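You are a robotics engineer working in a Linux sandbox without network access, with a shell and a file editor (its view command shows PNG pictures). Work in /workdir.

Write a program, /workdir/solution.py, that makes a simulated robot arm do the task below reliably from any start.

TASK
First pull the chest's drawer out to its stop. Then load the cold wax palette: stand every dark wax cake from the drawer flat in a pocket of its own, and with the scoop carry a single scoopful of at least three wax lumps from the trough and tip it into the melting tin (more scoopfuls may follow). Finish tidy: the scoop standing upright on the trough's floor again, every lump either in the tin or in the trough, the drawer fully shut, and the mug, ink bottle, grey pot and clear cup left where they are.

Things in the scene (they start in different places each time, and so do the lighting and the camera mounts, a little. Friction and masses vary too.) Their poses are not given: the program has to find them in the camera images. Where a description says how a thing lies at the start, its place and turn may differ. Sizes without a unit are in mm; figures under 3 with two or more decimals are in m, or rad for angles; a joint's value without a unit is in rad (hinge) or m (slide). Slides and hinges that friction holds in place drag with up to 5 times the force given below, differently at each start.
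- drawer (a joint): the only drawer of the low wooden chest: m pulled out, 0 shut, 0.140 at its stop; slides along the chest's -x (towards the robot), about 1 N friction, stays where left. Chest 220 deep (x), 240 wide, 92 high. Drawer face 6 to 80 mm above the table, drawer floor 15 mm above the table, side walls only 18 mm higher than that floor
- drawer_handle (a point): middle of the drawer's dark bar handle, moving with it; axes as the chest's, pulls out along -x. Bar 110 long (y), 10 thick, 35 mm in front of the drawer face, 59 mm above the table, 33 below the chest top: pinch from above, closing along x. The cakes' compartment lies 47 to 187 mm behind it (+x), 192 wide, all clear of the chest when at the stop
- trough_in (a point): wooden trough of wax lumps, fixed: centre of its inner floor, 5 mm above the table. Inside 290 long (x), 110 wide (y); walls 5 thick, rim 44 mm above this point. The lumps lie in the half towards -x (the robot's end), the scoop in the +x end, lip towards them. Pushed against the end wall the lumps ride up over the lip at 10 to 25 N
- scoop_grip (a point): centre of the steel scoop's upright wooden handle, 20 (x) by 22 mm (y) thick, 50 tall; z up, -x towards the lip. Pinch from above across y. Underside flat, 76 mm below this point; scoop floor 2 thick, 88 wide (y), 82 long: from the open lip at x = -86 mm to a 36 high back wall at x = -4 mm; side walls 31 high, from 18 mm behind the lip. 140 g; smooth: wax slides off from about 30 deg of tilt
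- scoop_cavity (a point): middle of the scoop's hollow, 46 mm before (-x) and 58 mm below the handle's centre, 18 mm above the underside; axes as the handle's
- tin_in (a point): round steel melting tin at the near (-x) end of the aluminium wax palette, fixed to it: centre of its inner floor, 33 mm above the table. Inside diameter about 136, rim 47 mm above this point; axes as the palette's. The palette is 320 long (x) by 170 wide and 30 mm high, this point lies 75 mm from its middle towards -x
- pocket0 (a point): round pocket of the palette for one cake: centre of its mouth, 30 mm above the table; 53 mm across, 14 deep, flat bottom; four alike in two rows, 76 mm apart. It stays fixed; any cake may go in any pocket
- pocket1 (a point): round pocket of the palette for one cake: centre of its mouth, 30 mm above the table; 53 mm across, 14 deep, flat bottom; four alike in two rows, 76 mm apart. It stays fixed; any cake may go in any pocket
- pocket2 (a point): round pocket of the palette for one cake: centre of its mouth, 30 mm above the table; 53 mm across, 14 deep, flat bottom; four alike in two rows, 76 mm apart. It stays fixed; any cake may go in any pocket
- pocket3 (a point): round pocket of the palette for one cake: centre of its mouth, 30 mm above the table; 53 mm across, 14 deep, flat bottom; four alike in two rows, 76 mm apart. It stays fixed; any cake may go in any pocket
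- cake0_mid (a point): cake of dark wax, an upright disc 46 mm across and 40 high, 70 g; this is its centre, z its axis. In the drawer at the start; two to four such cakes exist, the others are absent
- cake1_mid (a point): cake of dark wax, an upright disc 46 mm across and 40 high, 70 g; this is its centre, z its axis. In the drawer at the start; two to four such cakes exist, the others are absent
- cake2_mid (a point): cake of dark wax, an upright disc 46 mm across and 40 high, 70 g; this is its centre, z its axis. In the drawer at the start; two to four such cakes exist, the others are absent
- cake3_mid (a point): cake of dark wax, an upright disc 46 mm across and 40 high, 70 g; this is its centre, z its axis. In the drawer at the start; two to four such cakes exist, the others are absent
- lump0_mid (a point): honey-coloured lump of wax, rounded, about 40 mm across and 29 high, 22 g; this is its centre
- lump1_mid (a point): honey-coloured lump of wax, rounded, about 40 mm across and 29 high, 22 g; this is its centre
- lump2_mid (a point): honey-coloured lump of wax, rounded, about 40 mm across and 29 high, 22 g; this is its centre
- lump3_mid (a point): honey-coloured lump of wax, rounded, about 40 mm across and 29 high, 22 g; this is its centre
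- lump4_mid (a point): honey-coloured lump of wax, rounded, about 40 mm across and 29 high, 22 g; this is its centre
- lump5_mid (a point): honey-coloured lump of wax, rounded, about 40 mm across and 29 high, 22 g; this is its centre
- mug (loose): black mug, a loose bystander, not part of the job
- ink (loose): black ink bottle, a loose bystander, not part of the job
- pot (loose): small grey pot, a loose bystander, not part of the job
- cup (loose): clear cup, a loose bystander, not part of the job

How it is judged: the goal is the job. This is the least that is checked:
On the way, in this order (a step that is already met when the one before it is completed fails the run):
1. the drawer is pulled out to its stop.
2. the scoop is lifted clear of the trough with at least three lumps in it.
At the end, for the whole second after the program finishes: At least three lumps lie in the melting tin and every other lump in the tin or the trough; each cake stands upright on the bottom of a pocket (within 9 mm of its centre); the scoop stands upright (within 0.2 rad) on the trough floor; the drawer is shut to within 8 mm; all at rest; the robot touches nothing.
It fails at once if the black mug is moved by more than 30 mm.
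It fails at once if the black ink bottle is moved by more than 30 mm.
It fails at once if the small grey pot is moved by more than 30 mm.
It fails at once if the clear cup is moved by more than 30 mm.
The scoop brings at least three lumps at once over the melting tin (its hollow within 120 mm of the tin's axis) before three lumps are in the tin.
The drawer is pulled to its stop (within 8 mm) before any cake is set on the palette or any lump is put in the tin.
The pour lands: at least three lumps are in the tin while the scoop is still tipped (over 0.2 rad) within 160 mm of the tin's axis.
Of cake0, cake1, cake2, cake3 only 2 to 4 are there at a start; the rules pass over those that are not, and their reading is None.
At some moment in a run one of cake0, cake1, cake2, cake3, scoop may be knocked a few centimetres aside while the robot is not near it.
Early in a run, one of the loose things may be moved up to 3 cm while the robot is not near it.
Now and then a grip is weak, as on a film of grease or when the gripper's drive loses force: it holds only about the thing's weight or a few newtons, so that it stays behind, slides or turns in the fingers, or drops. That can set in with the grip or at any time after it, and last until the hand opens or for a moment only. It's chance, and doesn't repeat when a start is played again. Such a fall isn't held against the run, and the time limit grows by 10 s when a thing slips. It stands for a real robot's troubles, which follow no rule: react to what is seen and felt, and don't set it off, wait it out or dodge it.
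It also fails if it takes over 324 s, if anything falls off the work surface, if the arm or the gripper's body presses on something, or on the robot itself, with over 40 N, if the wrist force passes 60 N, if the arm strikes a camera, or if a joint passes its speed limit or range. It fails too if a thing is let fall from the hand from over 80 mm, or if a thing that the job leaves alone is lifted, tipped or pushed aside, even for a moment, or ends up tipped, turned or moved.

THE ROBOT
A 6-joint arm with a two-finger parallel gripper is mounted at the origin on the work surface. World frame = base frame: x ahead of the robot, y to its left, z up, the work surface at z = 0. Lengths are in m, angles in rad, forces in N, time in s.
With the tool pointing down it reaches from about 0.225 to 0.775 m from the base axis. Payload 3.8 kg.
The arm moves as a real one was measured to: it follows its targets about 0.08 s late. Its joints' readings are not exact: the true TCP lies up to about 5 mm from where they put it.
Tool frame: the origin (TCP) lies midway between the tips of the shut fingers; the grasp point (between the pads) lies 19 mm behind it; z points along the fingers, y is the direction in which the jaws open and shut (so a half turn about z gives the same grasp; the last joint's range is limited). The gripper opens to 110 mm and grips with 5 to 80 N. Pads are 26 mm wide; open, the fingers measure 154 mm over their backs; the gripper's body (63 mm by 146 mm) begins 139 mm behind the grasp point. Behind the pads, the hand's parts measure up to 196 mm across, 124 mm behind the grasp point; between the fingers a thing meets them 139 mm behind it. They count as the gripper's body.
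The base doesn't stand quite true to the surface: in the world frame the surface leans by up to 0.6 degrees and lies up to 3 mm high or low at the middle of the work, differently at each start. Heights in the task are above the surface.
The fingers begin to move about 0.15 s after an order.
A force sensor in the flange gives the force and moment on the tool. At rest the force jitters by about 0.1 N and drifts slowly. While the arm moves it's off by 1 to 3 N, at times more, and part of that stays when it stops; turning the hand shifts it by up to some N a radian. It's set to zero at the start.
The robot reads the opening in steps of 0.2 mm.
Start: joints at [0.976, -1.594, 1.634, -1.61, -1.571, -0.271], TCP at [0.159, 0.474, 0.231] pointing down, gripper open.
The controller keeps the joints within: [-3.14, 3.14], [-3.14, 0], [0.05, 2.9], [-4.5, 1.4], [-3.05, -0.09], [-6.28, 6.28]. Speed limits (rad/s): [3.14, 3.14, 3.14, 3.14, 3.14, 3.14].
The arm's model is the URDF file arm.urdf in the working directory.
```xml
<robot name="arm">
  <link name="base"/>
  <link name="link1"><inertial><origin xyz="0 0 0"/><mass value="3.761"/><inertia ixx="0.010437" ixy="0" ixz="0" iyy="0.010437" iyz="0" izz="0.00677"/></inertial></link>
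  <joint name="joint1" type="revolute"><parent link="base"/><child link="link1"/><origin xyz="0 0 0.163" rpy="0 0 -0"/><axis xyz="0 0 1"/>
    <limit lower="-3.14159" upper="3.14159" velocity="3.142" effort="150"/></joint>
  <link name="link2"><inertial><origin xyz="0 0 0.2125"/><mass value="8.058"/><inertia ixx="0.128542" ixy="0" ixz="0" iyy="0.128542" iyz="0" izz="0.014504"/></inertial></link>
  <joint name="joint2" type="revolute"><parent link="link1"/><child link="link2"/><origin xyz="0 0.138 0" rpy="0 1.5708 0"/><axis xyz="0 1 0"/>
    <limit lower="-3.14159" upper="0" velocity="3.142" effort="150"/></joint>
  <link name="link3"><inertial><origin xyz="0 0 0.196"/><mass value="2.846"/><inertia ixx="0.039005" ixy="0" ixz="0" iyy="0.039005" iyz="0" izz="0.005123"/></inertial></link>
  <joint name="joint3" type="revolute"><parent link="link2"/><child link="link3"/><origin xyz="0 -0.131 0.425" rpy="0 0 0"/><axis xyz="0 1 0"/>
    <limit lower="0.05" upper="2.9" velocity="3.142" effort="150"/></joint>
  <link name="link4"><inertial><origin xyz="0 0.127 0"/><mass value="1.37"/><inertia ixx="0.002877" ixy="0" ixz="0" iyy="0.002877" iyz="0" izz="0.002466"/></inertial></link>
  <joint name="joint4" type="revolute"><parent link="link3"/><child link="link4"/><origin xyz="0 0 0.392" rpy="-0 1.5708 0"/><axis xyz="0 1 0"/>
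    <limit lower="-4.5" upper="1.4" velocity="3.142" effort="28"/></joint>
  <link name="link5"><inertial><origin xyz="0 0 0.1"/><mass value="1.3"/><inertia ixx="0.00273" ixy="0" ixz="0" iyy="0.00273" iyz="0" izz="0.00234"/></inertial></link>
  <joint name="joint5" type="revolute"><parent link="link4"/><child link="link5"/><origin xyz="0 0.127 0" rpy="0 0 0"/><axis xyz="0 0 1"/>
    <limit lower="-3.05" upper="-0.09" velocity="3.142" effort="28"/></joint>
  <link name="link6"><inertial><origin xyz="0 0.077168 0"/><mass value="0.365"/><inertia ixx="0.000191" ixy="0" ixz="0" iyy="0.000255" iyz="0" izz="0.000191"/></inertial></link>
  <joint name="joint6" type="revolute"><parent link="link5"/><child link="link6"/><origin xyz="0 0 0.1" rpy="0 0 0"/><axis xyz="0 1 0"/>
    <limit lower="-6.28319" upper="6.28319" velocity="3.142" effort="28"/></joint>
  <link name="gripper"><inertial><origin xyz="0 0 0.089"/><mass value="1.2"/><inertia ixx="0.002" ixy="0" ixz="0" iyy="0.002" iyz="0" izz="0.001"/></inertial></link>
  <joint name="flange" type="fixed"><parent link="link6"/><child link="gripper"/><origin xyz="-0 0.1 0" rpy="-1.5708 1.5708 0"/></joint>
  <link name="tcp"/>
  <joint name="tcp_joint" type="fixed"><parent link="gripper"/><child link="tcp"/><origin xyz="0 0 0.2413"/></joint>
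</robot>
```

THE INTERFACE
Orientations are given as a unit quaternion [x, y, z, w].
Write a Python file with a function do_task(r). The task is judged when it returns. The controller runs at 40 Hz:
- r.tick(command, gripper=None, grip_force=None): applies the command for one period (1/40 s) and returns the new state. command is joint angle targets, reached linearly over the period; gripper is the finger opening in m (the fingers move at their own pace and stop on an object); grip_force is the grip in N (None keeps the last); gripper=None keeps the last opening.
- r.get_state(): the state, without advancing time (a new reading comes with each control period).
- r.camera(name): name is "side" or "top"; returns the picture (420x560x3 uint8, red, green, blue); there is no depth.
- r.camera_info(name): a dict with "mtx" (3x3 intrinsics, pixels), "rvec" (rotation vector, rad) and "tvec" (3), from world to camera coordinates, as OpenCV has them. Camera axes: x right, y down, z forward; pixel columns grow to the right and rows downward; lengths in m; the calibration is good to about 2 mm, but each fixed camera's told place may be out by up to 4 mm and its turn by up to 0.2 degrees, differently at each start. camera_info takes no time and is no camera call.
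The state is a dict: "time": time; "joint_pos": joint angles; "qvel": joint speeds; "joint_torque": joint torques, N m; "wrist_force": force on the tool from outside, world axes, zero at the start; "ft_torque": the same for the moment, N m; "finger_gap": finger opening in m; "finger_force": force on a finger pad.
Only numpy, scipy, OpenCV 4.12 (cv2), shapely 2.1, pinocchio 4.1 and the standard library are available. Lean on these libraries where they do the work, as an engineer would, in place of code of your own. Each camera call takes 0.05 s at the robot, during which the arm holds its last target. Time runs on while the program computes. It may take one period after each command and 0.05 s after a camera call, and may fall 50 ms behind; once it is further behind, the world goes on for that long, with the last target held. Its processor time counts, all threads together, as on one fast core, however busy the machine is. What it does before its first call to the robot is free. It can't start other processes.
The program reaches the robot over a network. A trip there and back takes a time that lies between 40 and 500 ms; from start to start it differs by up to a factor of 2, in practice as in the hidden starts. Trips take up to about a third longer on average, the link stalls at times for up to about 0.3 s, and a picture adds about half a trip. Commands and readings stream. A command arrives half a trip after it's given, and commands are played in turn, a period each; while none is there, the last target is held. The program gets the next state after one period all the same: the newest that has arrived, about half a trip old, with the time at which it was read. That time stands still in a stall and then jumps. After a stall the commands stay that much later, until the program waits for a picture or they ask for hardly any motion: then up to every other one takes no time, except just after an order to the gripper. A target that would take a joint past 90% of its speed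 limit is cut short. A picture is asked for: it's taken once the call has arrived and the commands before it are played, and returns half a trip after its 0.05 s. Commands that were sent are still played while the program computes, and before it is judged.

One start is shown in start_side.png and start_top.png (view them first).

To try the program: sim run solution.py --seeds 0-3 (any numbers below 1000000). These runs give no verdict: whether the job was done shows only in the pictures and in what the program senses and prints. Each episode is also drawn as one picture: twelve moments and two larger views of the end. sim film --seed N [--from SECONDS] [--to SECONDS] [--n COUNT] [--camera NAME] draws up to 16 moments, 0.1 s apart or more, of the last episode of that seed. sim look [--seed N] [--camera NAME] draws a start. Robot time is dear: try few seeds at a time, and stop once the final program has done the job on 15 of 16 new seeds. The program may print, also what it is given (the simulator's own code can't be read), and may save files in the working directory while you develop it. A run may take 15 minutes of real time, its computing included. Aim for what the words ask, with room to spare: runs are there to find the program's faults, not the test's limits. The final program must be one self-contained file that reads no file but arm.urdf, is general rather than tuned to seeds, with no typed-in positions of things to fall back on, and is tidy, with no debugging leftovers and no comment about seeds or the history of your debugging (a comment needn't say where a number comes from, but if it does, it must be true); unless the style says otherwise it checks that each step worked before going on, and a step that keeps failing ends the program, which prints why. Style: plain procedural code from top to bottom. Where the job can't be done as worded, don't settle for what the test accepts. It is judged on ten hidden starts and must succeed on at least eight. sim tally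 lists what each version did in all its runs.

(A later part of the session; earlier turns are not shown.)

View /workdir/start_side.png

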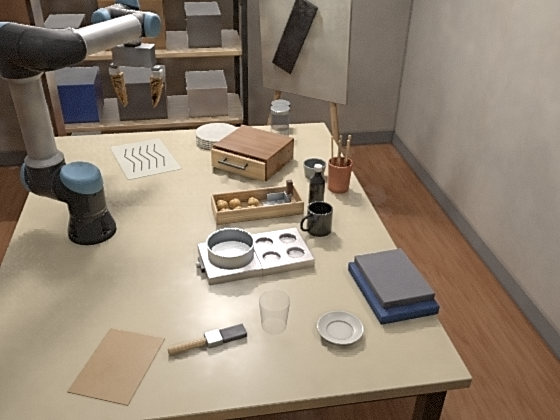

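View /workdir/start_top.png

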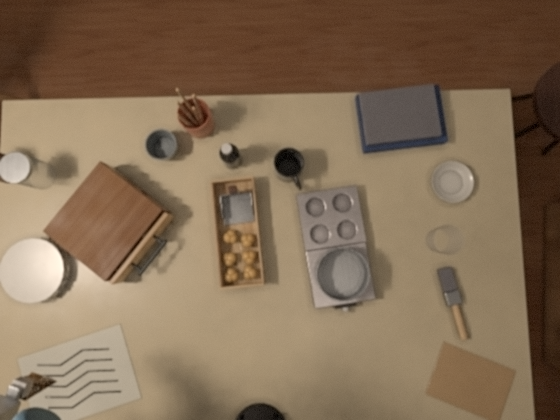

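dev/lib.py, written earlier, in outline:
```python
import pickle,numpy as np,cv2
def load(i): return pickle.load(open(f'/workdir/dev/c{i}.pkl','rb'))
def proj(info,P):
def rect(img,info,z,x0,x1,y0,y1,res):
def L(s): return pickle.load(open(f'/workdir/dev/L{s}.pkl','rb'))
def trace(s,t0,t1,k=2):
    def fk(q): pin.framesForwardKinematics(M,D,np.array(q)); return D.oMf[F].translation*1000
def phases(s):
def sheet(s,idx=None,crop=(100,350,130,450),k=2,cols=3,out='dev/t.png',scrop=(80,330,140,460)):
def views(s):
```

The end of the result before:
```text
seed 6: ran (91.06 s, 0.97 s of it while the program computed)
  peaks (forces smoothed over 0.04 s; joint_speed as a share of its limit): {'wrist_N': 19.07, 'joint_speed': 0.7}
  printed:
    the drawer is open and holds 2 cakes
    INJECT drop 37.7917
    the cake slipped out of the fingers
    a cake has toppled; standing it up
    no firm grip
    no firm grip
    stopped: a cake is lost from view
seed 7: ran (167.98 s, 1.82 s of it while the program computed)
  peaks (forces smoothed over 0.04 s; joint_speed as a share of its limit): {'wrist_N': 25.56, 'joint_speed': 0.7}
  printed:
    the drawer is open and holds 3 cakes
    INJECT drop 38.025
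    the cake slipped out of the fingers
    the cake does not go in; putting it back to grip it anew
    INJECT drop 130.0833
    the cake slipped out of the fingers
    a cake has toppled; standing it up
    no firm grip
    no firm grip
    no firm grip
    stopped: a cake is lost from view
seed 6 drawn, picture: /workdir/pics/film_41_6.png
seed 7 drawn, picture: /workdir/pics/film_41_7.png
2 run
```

```bash
cd /workdir; python3 -c "
import sys;sys.path.insert(0,'dev')
from lib import *
sheet(6,crop=(130,330,40,400),k=1.8,out='dev/s.png'); sheet(7,crop=(130,330,40,400),k=1.8); phases(6); trace(6,66,90,16); phases(7)"; sim film --seed 6 --from 64 --to 84 --n 12 --camera side
```

View /workdir/dev/s.png

View /workdir/dev/t.png

```text
0.7 tick<touch_level | 0.7 tick<go_over | 2.4 tick<settle | 2.7 tick<feel | 3.6 tick<touch_level | 3.6 tick<rise | 4.0 tick<go_over | 6.3 tick<settle | 6.7 tick<feel | 8.2 tick<calibrate | 8.4 tick<settle | 8.8 tick<feel | 10.4 tick<calibrate | 10.8 tick<settle | 11.1 tick<feel | 12.5 tick<calibrate | 12.9 tick<settle | 13.2 tick<feel | 14.9 tick<calibrate | 15.3 tick<settle | 15.7 tick<feel | 16.9 tick<calibrate | 17.1 tick<pull_drawer | 17.1 tick<rise | 17.7 tick<go_over | 19.6 tick<settle | 20.1 tick<feel | 21.6 tick<settle | 22.0 tick<set_jaws | 22.9 tick<slide | 27.2 tick<settle | 27.5 tick<set_jaws | 28.0 tick<pull_drawer | 28.4 tick<rise | 28.9 tick<look | 30.3 tick<pick | 30.3 tick<go_over | 32.1 tick<settle | 32.5 tick<feel | 34.8 tick<settle | 35.0 tick<set_jaws | 36.0 tick<pick | 36.4 tick<settle | 36.7 tick<rise | 37.1 tick<go_over | 38.6 tick<look | 40.5 tick<pick | 40.5 tick<go_over | 42.3 tick<settle | 42.7 tick<feel | 45.1 tick<settle | 45.4 tick<set_jaws | 46.3 tick<pick | 46.8 tick<settle | 47.0 tick<rise | 47.5 tick<go_over | 49.1 tick<seat_cake | 50.4 tick<settle | 50.6 tick<feel | 52.5 tick<set_jaws | 53.1 tick<let_go | 53.5 tick<rise | 54.0 tick<look | 55.8 tick<take_cake | 55.8 tick<go_over | 57.6 tick<settle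 | 58.0 tick<feel | 61.0 tick<take_cake | 61.4 tick<pick | 61.4 tick<rise | 61.9 tick<go_over | 63.7 tick<settle | 64.1 tick<feel | 66.2 tick<set_jaws | 67.2 tick<pick | 67.7 tick<settle | 68.0 tick<rise | 68.4 tick<go_over | 70.3 tick<settle | 70.9 tick<feel | 71.8 tick<set_jaws | 72.4 tick<let_go | 72.9 tick<pick | 72.9 tick<rise | 73.1 tick<go_over | 74.6 tick<settle | 75.0 tick<feel | 78.3 tick<settle | 78.6 tick<set_jaws | 80.1 tick<let_go | 80.5 tick<pick | 80.5 tick<rise | 80.8 tick<go_over | 81.1 tick<settle | 81.5 tick<feel | 84.8 tick<settle | 85.1 tick<set_jaws | 86.6 tick<let_go | 87.0 tick<rise | 87.3 tick<look | 
66.02 [ 624.6 -122.3   34.3] [ 624.6 -122.3   35.7] [ 0.7 -6.1  0.6] 61.9 0.0 tick<step_to<feel<pick
66.42 [ 624.6 -122.3   35.1] [ 624.7 -122.3   35.3] [ 0.3 -6.3  2. ] 61.6 1.0 tick<set_jaws<pick<take_lying_cake
66.82 [ 624.6 -122.3   35.1] [ 624.6 -122.3   35.1] [ 1.1 -5.8 -0.8] 40.2 13.8 tick<set_jaws<pick<take_lying_cake
67.22 [ 624.6 -122.3   35.1] [ 624.5 -122.3   35. ] [ 1.5 -6.  -0.6] 40.2 13.7 tick<set_jaws<pick<take_lying_cake
67.62 [ 624.6 -122.3   64.7] [ 624.5 -122.3   54.9] [ 1.2 -5.5 -1.7] 40.2 13.7 tick<move<move_by<pick
68.02 [ 624.6 -122.3   72. ] [ 624.5 -122.3   65. ] [ 1.6 -5.1 -0.4] 40.2 13.7 tick<move<move_by<rise
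68.42 [ 624.6 -122.3  170. ] [ 625.3 -122.6  162.3] [ 1.9 -5.   3.2] 40.2 13.7 tick<move<go_over<set_down
68.82 [609.6 -69.6 170. ] [ 624.1 -120.8  169.9] [ 1.1 -6.5 -0.6] 40.2 13.7 tick<move<go_over<set_down
69.22 [557.3 113.7 170. ] [602.  -42.9 169.8] [ 3.4 -5.9  0.4] 40.2 13.7 tick<move<go_over<set_down
69.62 [505.1 297.  170. ] [546.2 154.  170.1] [ 3.5 -1.3 -0.3] 40.2 13.7 tick<move<go_over<set_down
70.03 [490.1 349.7 170. ] [498.6 319.5 170. ] [0.6 1.1 0.4] 40.2 13.7 tick<move<go_over<set_down
70.42 [490.1 349.7 136.1] [490.6 350.  163.5] [ 0.9 -0.5  3.1] 40.2 13.7 tick<settle<feel<set_down
70.82 [490.1 349.7 136.1] [490.  349.7 136. ] [-0.  -0.9 -0.2] 40.2 13.7 tick<settle<feel<set_down
71.22 [490.1 349.7 132.5] [490.  349.7 134.1] [ 0.4 -0.3 -0.4] 40.2 13.7 tick<step_to<feel<set_down
71.62 [490.1 349.7 128.1] [490.  349.7 129.7] [ 1.1 -0.4  0.1] 40.2 13.7 tick<step_to<feel<set_down
72.03 [490.1 349.7 128.6] [490.1 349.7 128.7] [ 0.9 -0.7 -0.7] 40.2 13.7 tick<set_jaws<let_go<set_down
72.42 [490.1 349.7 128.7] [490.1 349.7 128.6] [ 0.9 -0.8  0.3] 57.4 0.0 tick<move<move_by<let_go
72.83 [490.1 349.7 158.6] [490.1 349.7 150.4] [ 0.7 -0.1  0.5] 57.9 0.0 tick<move<move_by<let_go
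73.22 [490.1 349.7 170. ] [490.3 349.8 170.1] [ 1.2 -0.2  0.4] 61.8 0.0 tick<move<go_over<pick
73.62 [490.1 349.7 170. ] [490.1 349.7 170. ] [ 0.2  0.6 -0.1] 61.9 0.0 tick<move<go_over<pick
74.03 [490.1 349.7 170. ] [490.1 349.7 170. ] [-3.4  0.   0. ] 61.9 0.0 tick<move<go_over<pick
74.42 [490.1 349.7 168.5] [490.1 349.7 170. ] [-5.2 -0.5 -0.3] 61.9 0.0 tick<move<go_over<pick
74.82 [490.1 349.7 150.1] [490.  349.6 149.9] [-4.8 -1.6  0.3] 61.9 0.0 tick<settle<feel<pick
75.22 [490.1 349.7 147.9] [490.1 349.7 149.4] [-4.7 -1.6  0.1] 61.9 0.0 tick<step_to<feel<pick
75.62 [490.1 349.7 143.5] [490.1 349.7 145. ] [-5.5 -1.   0.5] 61.9 0.0 tick<step_to<feel<pick
76.03 [490.1 349.7 139.1] [490.1 349.7 140.5] [-4.9 -0.5 -0.1] 61.9 0.0 tick<step_to<feel<pick
76.42 [490.1 349.7 134.7] [490.1 349.7 136.2] [-5.  -0.9  0.3] 61.9 0.0 tick<step_to<feel<pick
76.82 [490.1 349.7 130.3] [490.1 349.7 131.8] [-4.4 -0.9  0.2] 61.9 0.0 tick<step_to<feel<pick
77.22 [490.1 349.7 125.9] [490.1 349.7 127.4] [-4.8 -1.8  0.3] 61.9 0.0 tick<step_to<feel<pick
77.62 [490.1 349.7 121.5] [490.1 349.7 122.9] [-5.1 -0.8  0. ] 61.9 0.0 tick<step_to<feel<pick
78.02 [490.1 349.7 117.1] [490.1 349.7 118.6] [-4.4 -1.1  1. ] 61.9 0.0 tick<step_to<feel<pick
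78.42 [490.1 349.7 114.1] [490.  349.7 114.2] [-4.7 -1.3 -0.1] 61.9 0.0 tick<settle<feel<pick
78.82 [490.1 349.7 114.1] [490.1 349.7 114.1] [-4.8 -1.1  0.3] 59.9 0.0 tick<set_jaws<pick<<genexpr>
79.22 [490.1 349.7 114.1] [490.1 349.7 114.1] [-4.7 -1.1  0.2] 39.0 15.0 tick<set_jaws<pick<<genexpr>
79.62 [490.1 349.7 114.1] [490.1 349.7 114.1] [-4.6 -1.2  0.5] 39.0 15.0 tick<set_jaws<let_go<pick
80.02 [490.1 349.7 114.1] [490.1 349.7 114.1] [-4.7 -1.   0.4] 56.3 0.0 tick<set_jaws<let_go<pick
80.42 [490.1 349.7 143. ] [490.  349.7 131. ] [-4.3 -0.6  0.2] 57.9 0.0 tick<move<move_by<let_go
80.82 [490.1 349.7 170. ] [490.1 349.7 163.7] [-4.7 -1.2  1. ] 61.6 0.0 tick<move<go_over<pick
81.22 [490.1 349.7 150.1] [489.7 349.5 151. ] [-4.8 -0.8 -2. ] 61.9 0.0 tick<settle<feel<pick
81.62 [490.1 349.7 149. ] [490.1 349.7 150.1] [-4.7 -0.7  0.6] 61.9 0.0 tick<step_to<feel<pick
82.02 [490.1 349.7 144.6] [490.1 349.7 146.1] [-4.4 -0.3 -0.3] 61.9 0.0 tick<step_to<feel<pick
82.42 [490.1 349.7 140.2] [490.1 349.7 141.7] [-4.7 -0.5  0.1] 61.9 0.0 tick<step_to<feel<pick
82.83 [490.1 349.7 135.8] [490.1 349.7 137.2] [-5.1 -0.8  0.8] 61.9 0.0 tick<step_to<feel<pick
83.22 [490.1 349.7 131.4] [490.1 349.7 132.9] [-4.5 -0.7  0.4] 61.9 0.0 tick<step_to<feel<pick
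83.62 [490.1 349.7 127. ] [490.1 349.7 128.4] [-4.3 -1.2  0.2] 61.9 0.0 tick<step_to<feel<pick
84.02 [490.1 349.7 122.6] [490.1 349.7 124.1] [-4.8 -1.9  0.5] 61.9 0.0 tick<step_to<feel<pick
84.42 [490.1 349.7 118.2] [490.1 349.7 119.6] [-4.6 -1.   0.3] 61.9 0.0 tick<step_to<feel<pick
84.82 [490.1 349.7 114.1] [490.1 349.7 115.3] [-4.8 -1.1  0.5] 61.9 0.0 tick<settle<feel<pick
85.22 [490.1 349.7 114.1] [490.1 349.7 114.1] [-4.7 -0.6  0.3] 61.9 0.0 tick<set_jaws<pick<<genexpr>
85.62 [490.1 349.7 114.1] [490.1 349.7 114.1] [-4.7 -0.7  0.3] 42.0 0.0 tick<set_jaws<pick<<genexpr>
86.02 [490.1 349.7 114.1] [490.1 349.7 114.1] [-5.  -0.9  0.3] 39.0 15.0 tick<set_jaws<let_go<pick
86.42 [490.1 349.7 114.1] [490.1 349.7 114.1] [-5.  -0.9  0.4] 50.6 0.0 tick<set_jaws<let_go<pick
86.83 [490.1 349.7 135.1] [489.8 349.6 120.6] [-5.3 -1.1 -0.7] 57.9 0.0 tick<move<move_by<let_go
87.22 [490.1 349.7 169.8] [489.6 349.5 152.7] [-5.3 -1.1 -3.4] 57.9 0.0 tick<move<move_by<rise
87.62 [480.  334.7 175.1] [486.5 344.5 171.6] [-4.  -0.8 -0. ] 57.9 0.0 tick<move<look<load_cakes
88.03 [427.7 256.9 201.9] [448.5 287.7 191.2] [-3.3  0.3  0.1] 57.9 0.0 tick<move<look<load_cakes
88.42 [346.5 136.2 243.3] [372.6 174.4 230.3] [ 0.3  0.9 -0. ] 57.9 0.0 tick<move<look<load_cakes
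88.83 [279.3  36.2 277.6] [296.6  61.4 269.1] [ 1.7 -2.1  0.1] 57.9 0.0 tick<move<look<load_cakes
89.22 [255.5   0.7 289.8] [258.5   5.  288.3] [ 2.2 -4.1 -0.1] 57.9 0.0 tick<move<look<load_cakes
0.7 tick<touch_level | 0.8 tick<go_over | 2.7 tick<settle | 3.1 tick<feel | 4.0 tick<touch_level | 4.0 tick<rise | 4.4 tick<go_over | 6.2 tick<settle | 6.6 tick<feel | 8.3 tick<calibrate | 8.6 tick<settle | 8.9 tick<feel | 10.5 tick<calibrate | 10.8 tick<settle | 11.2 tick<feel | 13.0 tick<calibrate | 13.4 tick<settle | 13.7 tick<feel | 15.3 tick<calibrate | 15.8 tick<settle | 16.1 tick<feel | 17.4 tick<calibrate | 17.6 tick<pull_drawer | 17.6 tick<rise | 18.2 tick<go_over | 19.8 tick<settle | 20.2 tick<feel | 21.7 tick<settle | 22.2 tick<set_jaws | 23.0 tick<slide | 27.3 tick<settle | 27.6 tick<set_jaws | 28.0 tick<pull_drawer | 28.4 tick<rise | 28.9 tick<look | 30.6 tick<pick | 30.6 tick<go_over | 32.3 tick<settle | 32.7 tick<feel | 35.0 tick<settle | 35.2 tick<set_jaws | 36.2 tick<pick | 36.6 tick<settle | 36.9 tick<rise | 37.4 tick<go_over | 38.5 tick<look | 40.4 tick<take_cake | 40.4 tick<go_over | 42.0 tick<settle | 42.4 tick<feel | 46.4 tick<settle | 46.7 tick<take_cake | 47.0 tick<pick | 47.1 tick<rise | 47.5 tick<go_over | 49.1 tick<settle | 49.5 tick<feel | 51.8 tick<settle | 52.0 tick<set_jaws | 53.0 tick<pick | 53.4 tick<settle | 53.7 tick<rise | 54.1 tick<go_over | 54.3 tick<seat_cake | 55.6 tick<settle | 56.0 tick<feel | 56.7 tick<rise | 57.0 tick<seat_cake | 57.2 tick<settle | 57.6 tick<feel | 59.0 tick<rise | 59.3 tick<seat_cake | 59.6 tick<settle | 59.9 tick<feel | 61.9 tick<rise | 62.3 tick<seat_cake | 62.5 tick<settle | 62.9 tick<feel | 64.1 tick<rise | 64.4 tick<seat_cake | 64.6 tick<settle | 65.0 tick<feel | 66.3 tick<rise | 66.6 tick<seat_cake | 66.8 tick<settle | 67.2 tick<feel | 68.6 tick<rise | 68.9 tick<seat_cake | 69.2 tick<settle | 69.5 tick<feel | 70.8 tick<rise | 71.6 tick<go_over | 72.2 tick<settle | 72.6 tick<feel | 75.1 tick<set_jaws | 75.6 tick<let_go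 | 76.1 tick<rise | 76.5 tick<look | 78.3 tick<take_cake | 78.4 tick<go_over | 80.1 tick<settle | 80.5 tick<feel | 83.8 tick<take_cake | 84.2 tick<pick | 84.2 tick<rise | 84.7 tick<go_over | 85.8 tick<settle | 86.2 tick<feel | 88.4 tick<settle | 88.7 tick<set_jaws | 89.6 tick<pick | 90.0 tick<settle | 90.3 tick<rise | 90.8 tick<go_over | 90.9 tick<seat_cake | 92.2 tick<settle | 92.4 tick<feel | 94.4 tick<set_jaws | 94.9 tick<let_go | 95.3 tick<rise | 95.8 tick<look | 97.6 tick<pick | 97.7 tick<go_over | 99.3 tick<settle | 99.7 tick<feel | 101.8 tick<set_jaws | 102.7 tick<pick | 103.2 tick<settle | 103.4 tick<rise | 103.9 tick<go_over | 105.4 tick<seat_cake | 106.7 tick<settle | 106.9 tick<feel | 108.2 tick<rise | 108.5 tick<seat_cake | 108.7 tick<settle | 109.0 tick<feel | 109.7 tick<rise | 109.8 tick<seat_cake | 110.0 tick<settle | 110.4 tick<feel | 112.2 tick<set_jaws | 112.7 tick<let_go | 113.2 tick<rise | 113.6 tick<look | 116.1 tick<take_cake | 116.1 tick<go_over | 118.0 tick<settle | 118.4 tick<feel | 121.9 tick<take_cake | 122.3 tick<pick | 122.3 tick<rise | 122.8 tick<go_over | 124.6 tick<settle | 125.0 tick<feel | 127.3 tick<settle | 127.6 tick<set_jaws | 128.5 tick<pick | 128.9 tick<settle | 129.2 tick<rise | 129.7 tick<go_over | 130.5 tick<look | 132.0 tick<take_cake | 132.0 tick<go_over | 133.5 tick<settle | 133.9 tick<feel | 136.2 tick<take_cake | 136.6 tick<pick | 136.6 tick<rise | 137.1 tick<go_over | 138.8 tick<settle | 139.2 tick<feel | 142.5 tick<settle | 142.8 tick<set_jaws | 143.9 tick<pick | 144.3 tick<settle | 144.6 tick<rise | 145.1 tick<go_over | 150.4 tick<settle | 150.8 tick<feel | 152.7 tick<set_jaws | 153.2 tick<let_go | 153.7 tick<pick | 153.7 tick<rise | 153.9 tick<go_over | 157.4 tick<settle | 157.8 tick<feel | 158.6 tick<set_jaws | 158.9 tick<let_go | 159.3 tick<pick | 159.4 tick<rise | 159.5 tick<go_over | 159.9 tick<settle | 160.3 tick<feel | 161.1 tick<set_jaws | 161.4 tick<let_go | 161.8 tick<pick | 161.9 tick<rise | 162.0 tick<go_over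 | 162.4 tick<settle | 162.8 tick<feel | 163.7 tick<set_jaws | 164.0 tick<let_go | 164.4 tick<rise | 164.6 tick<look | 
picture: /workdir/pics/part_3_6.png
```

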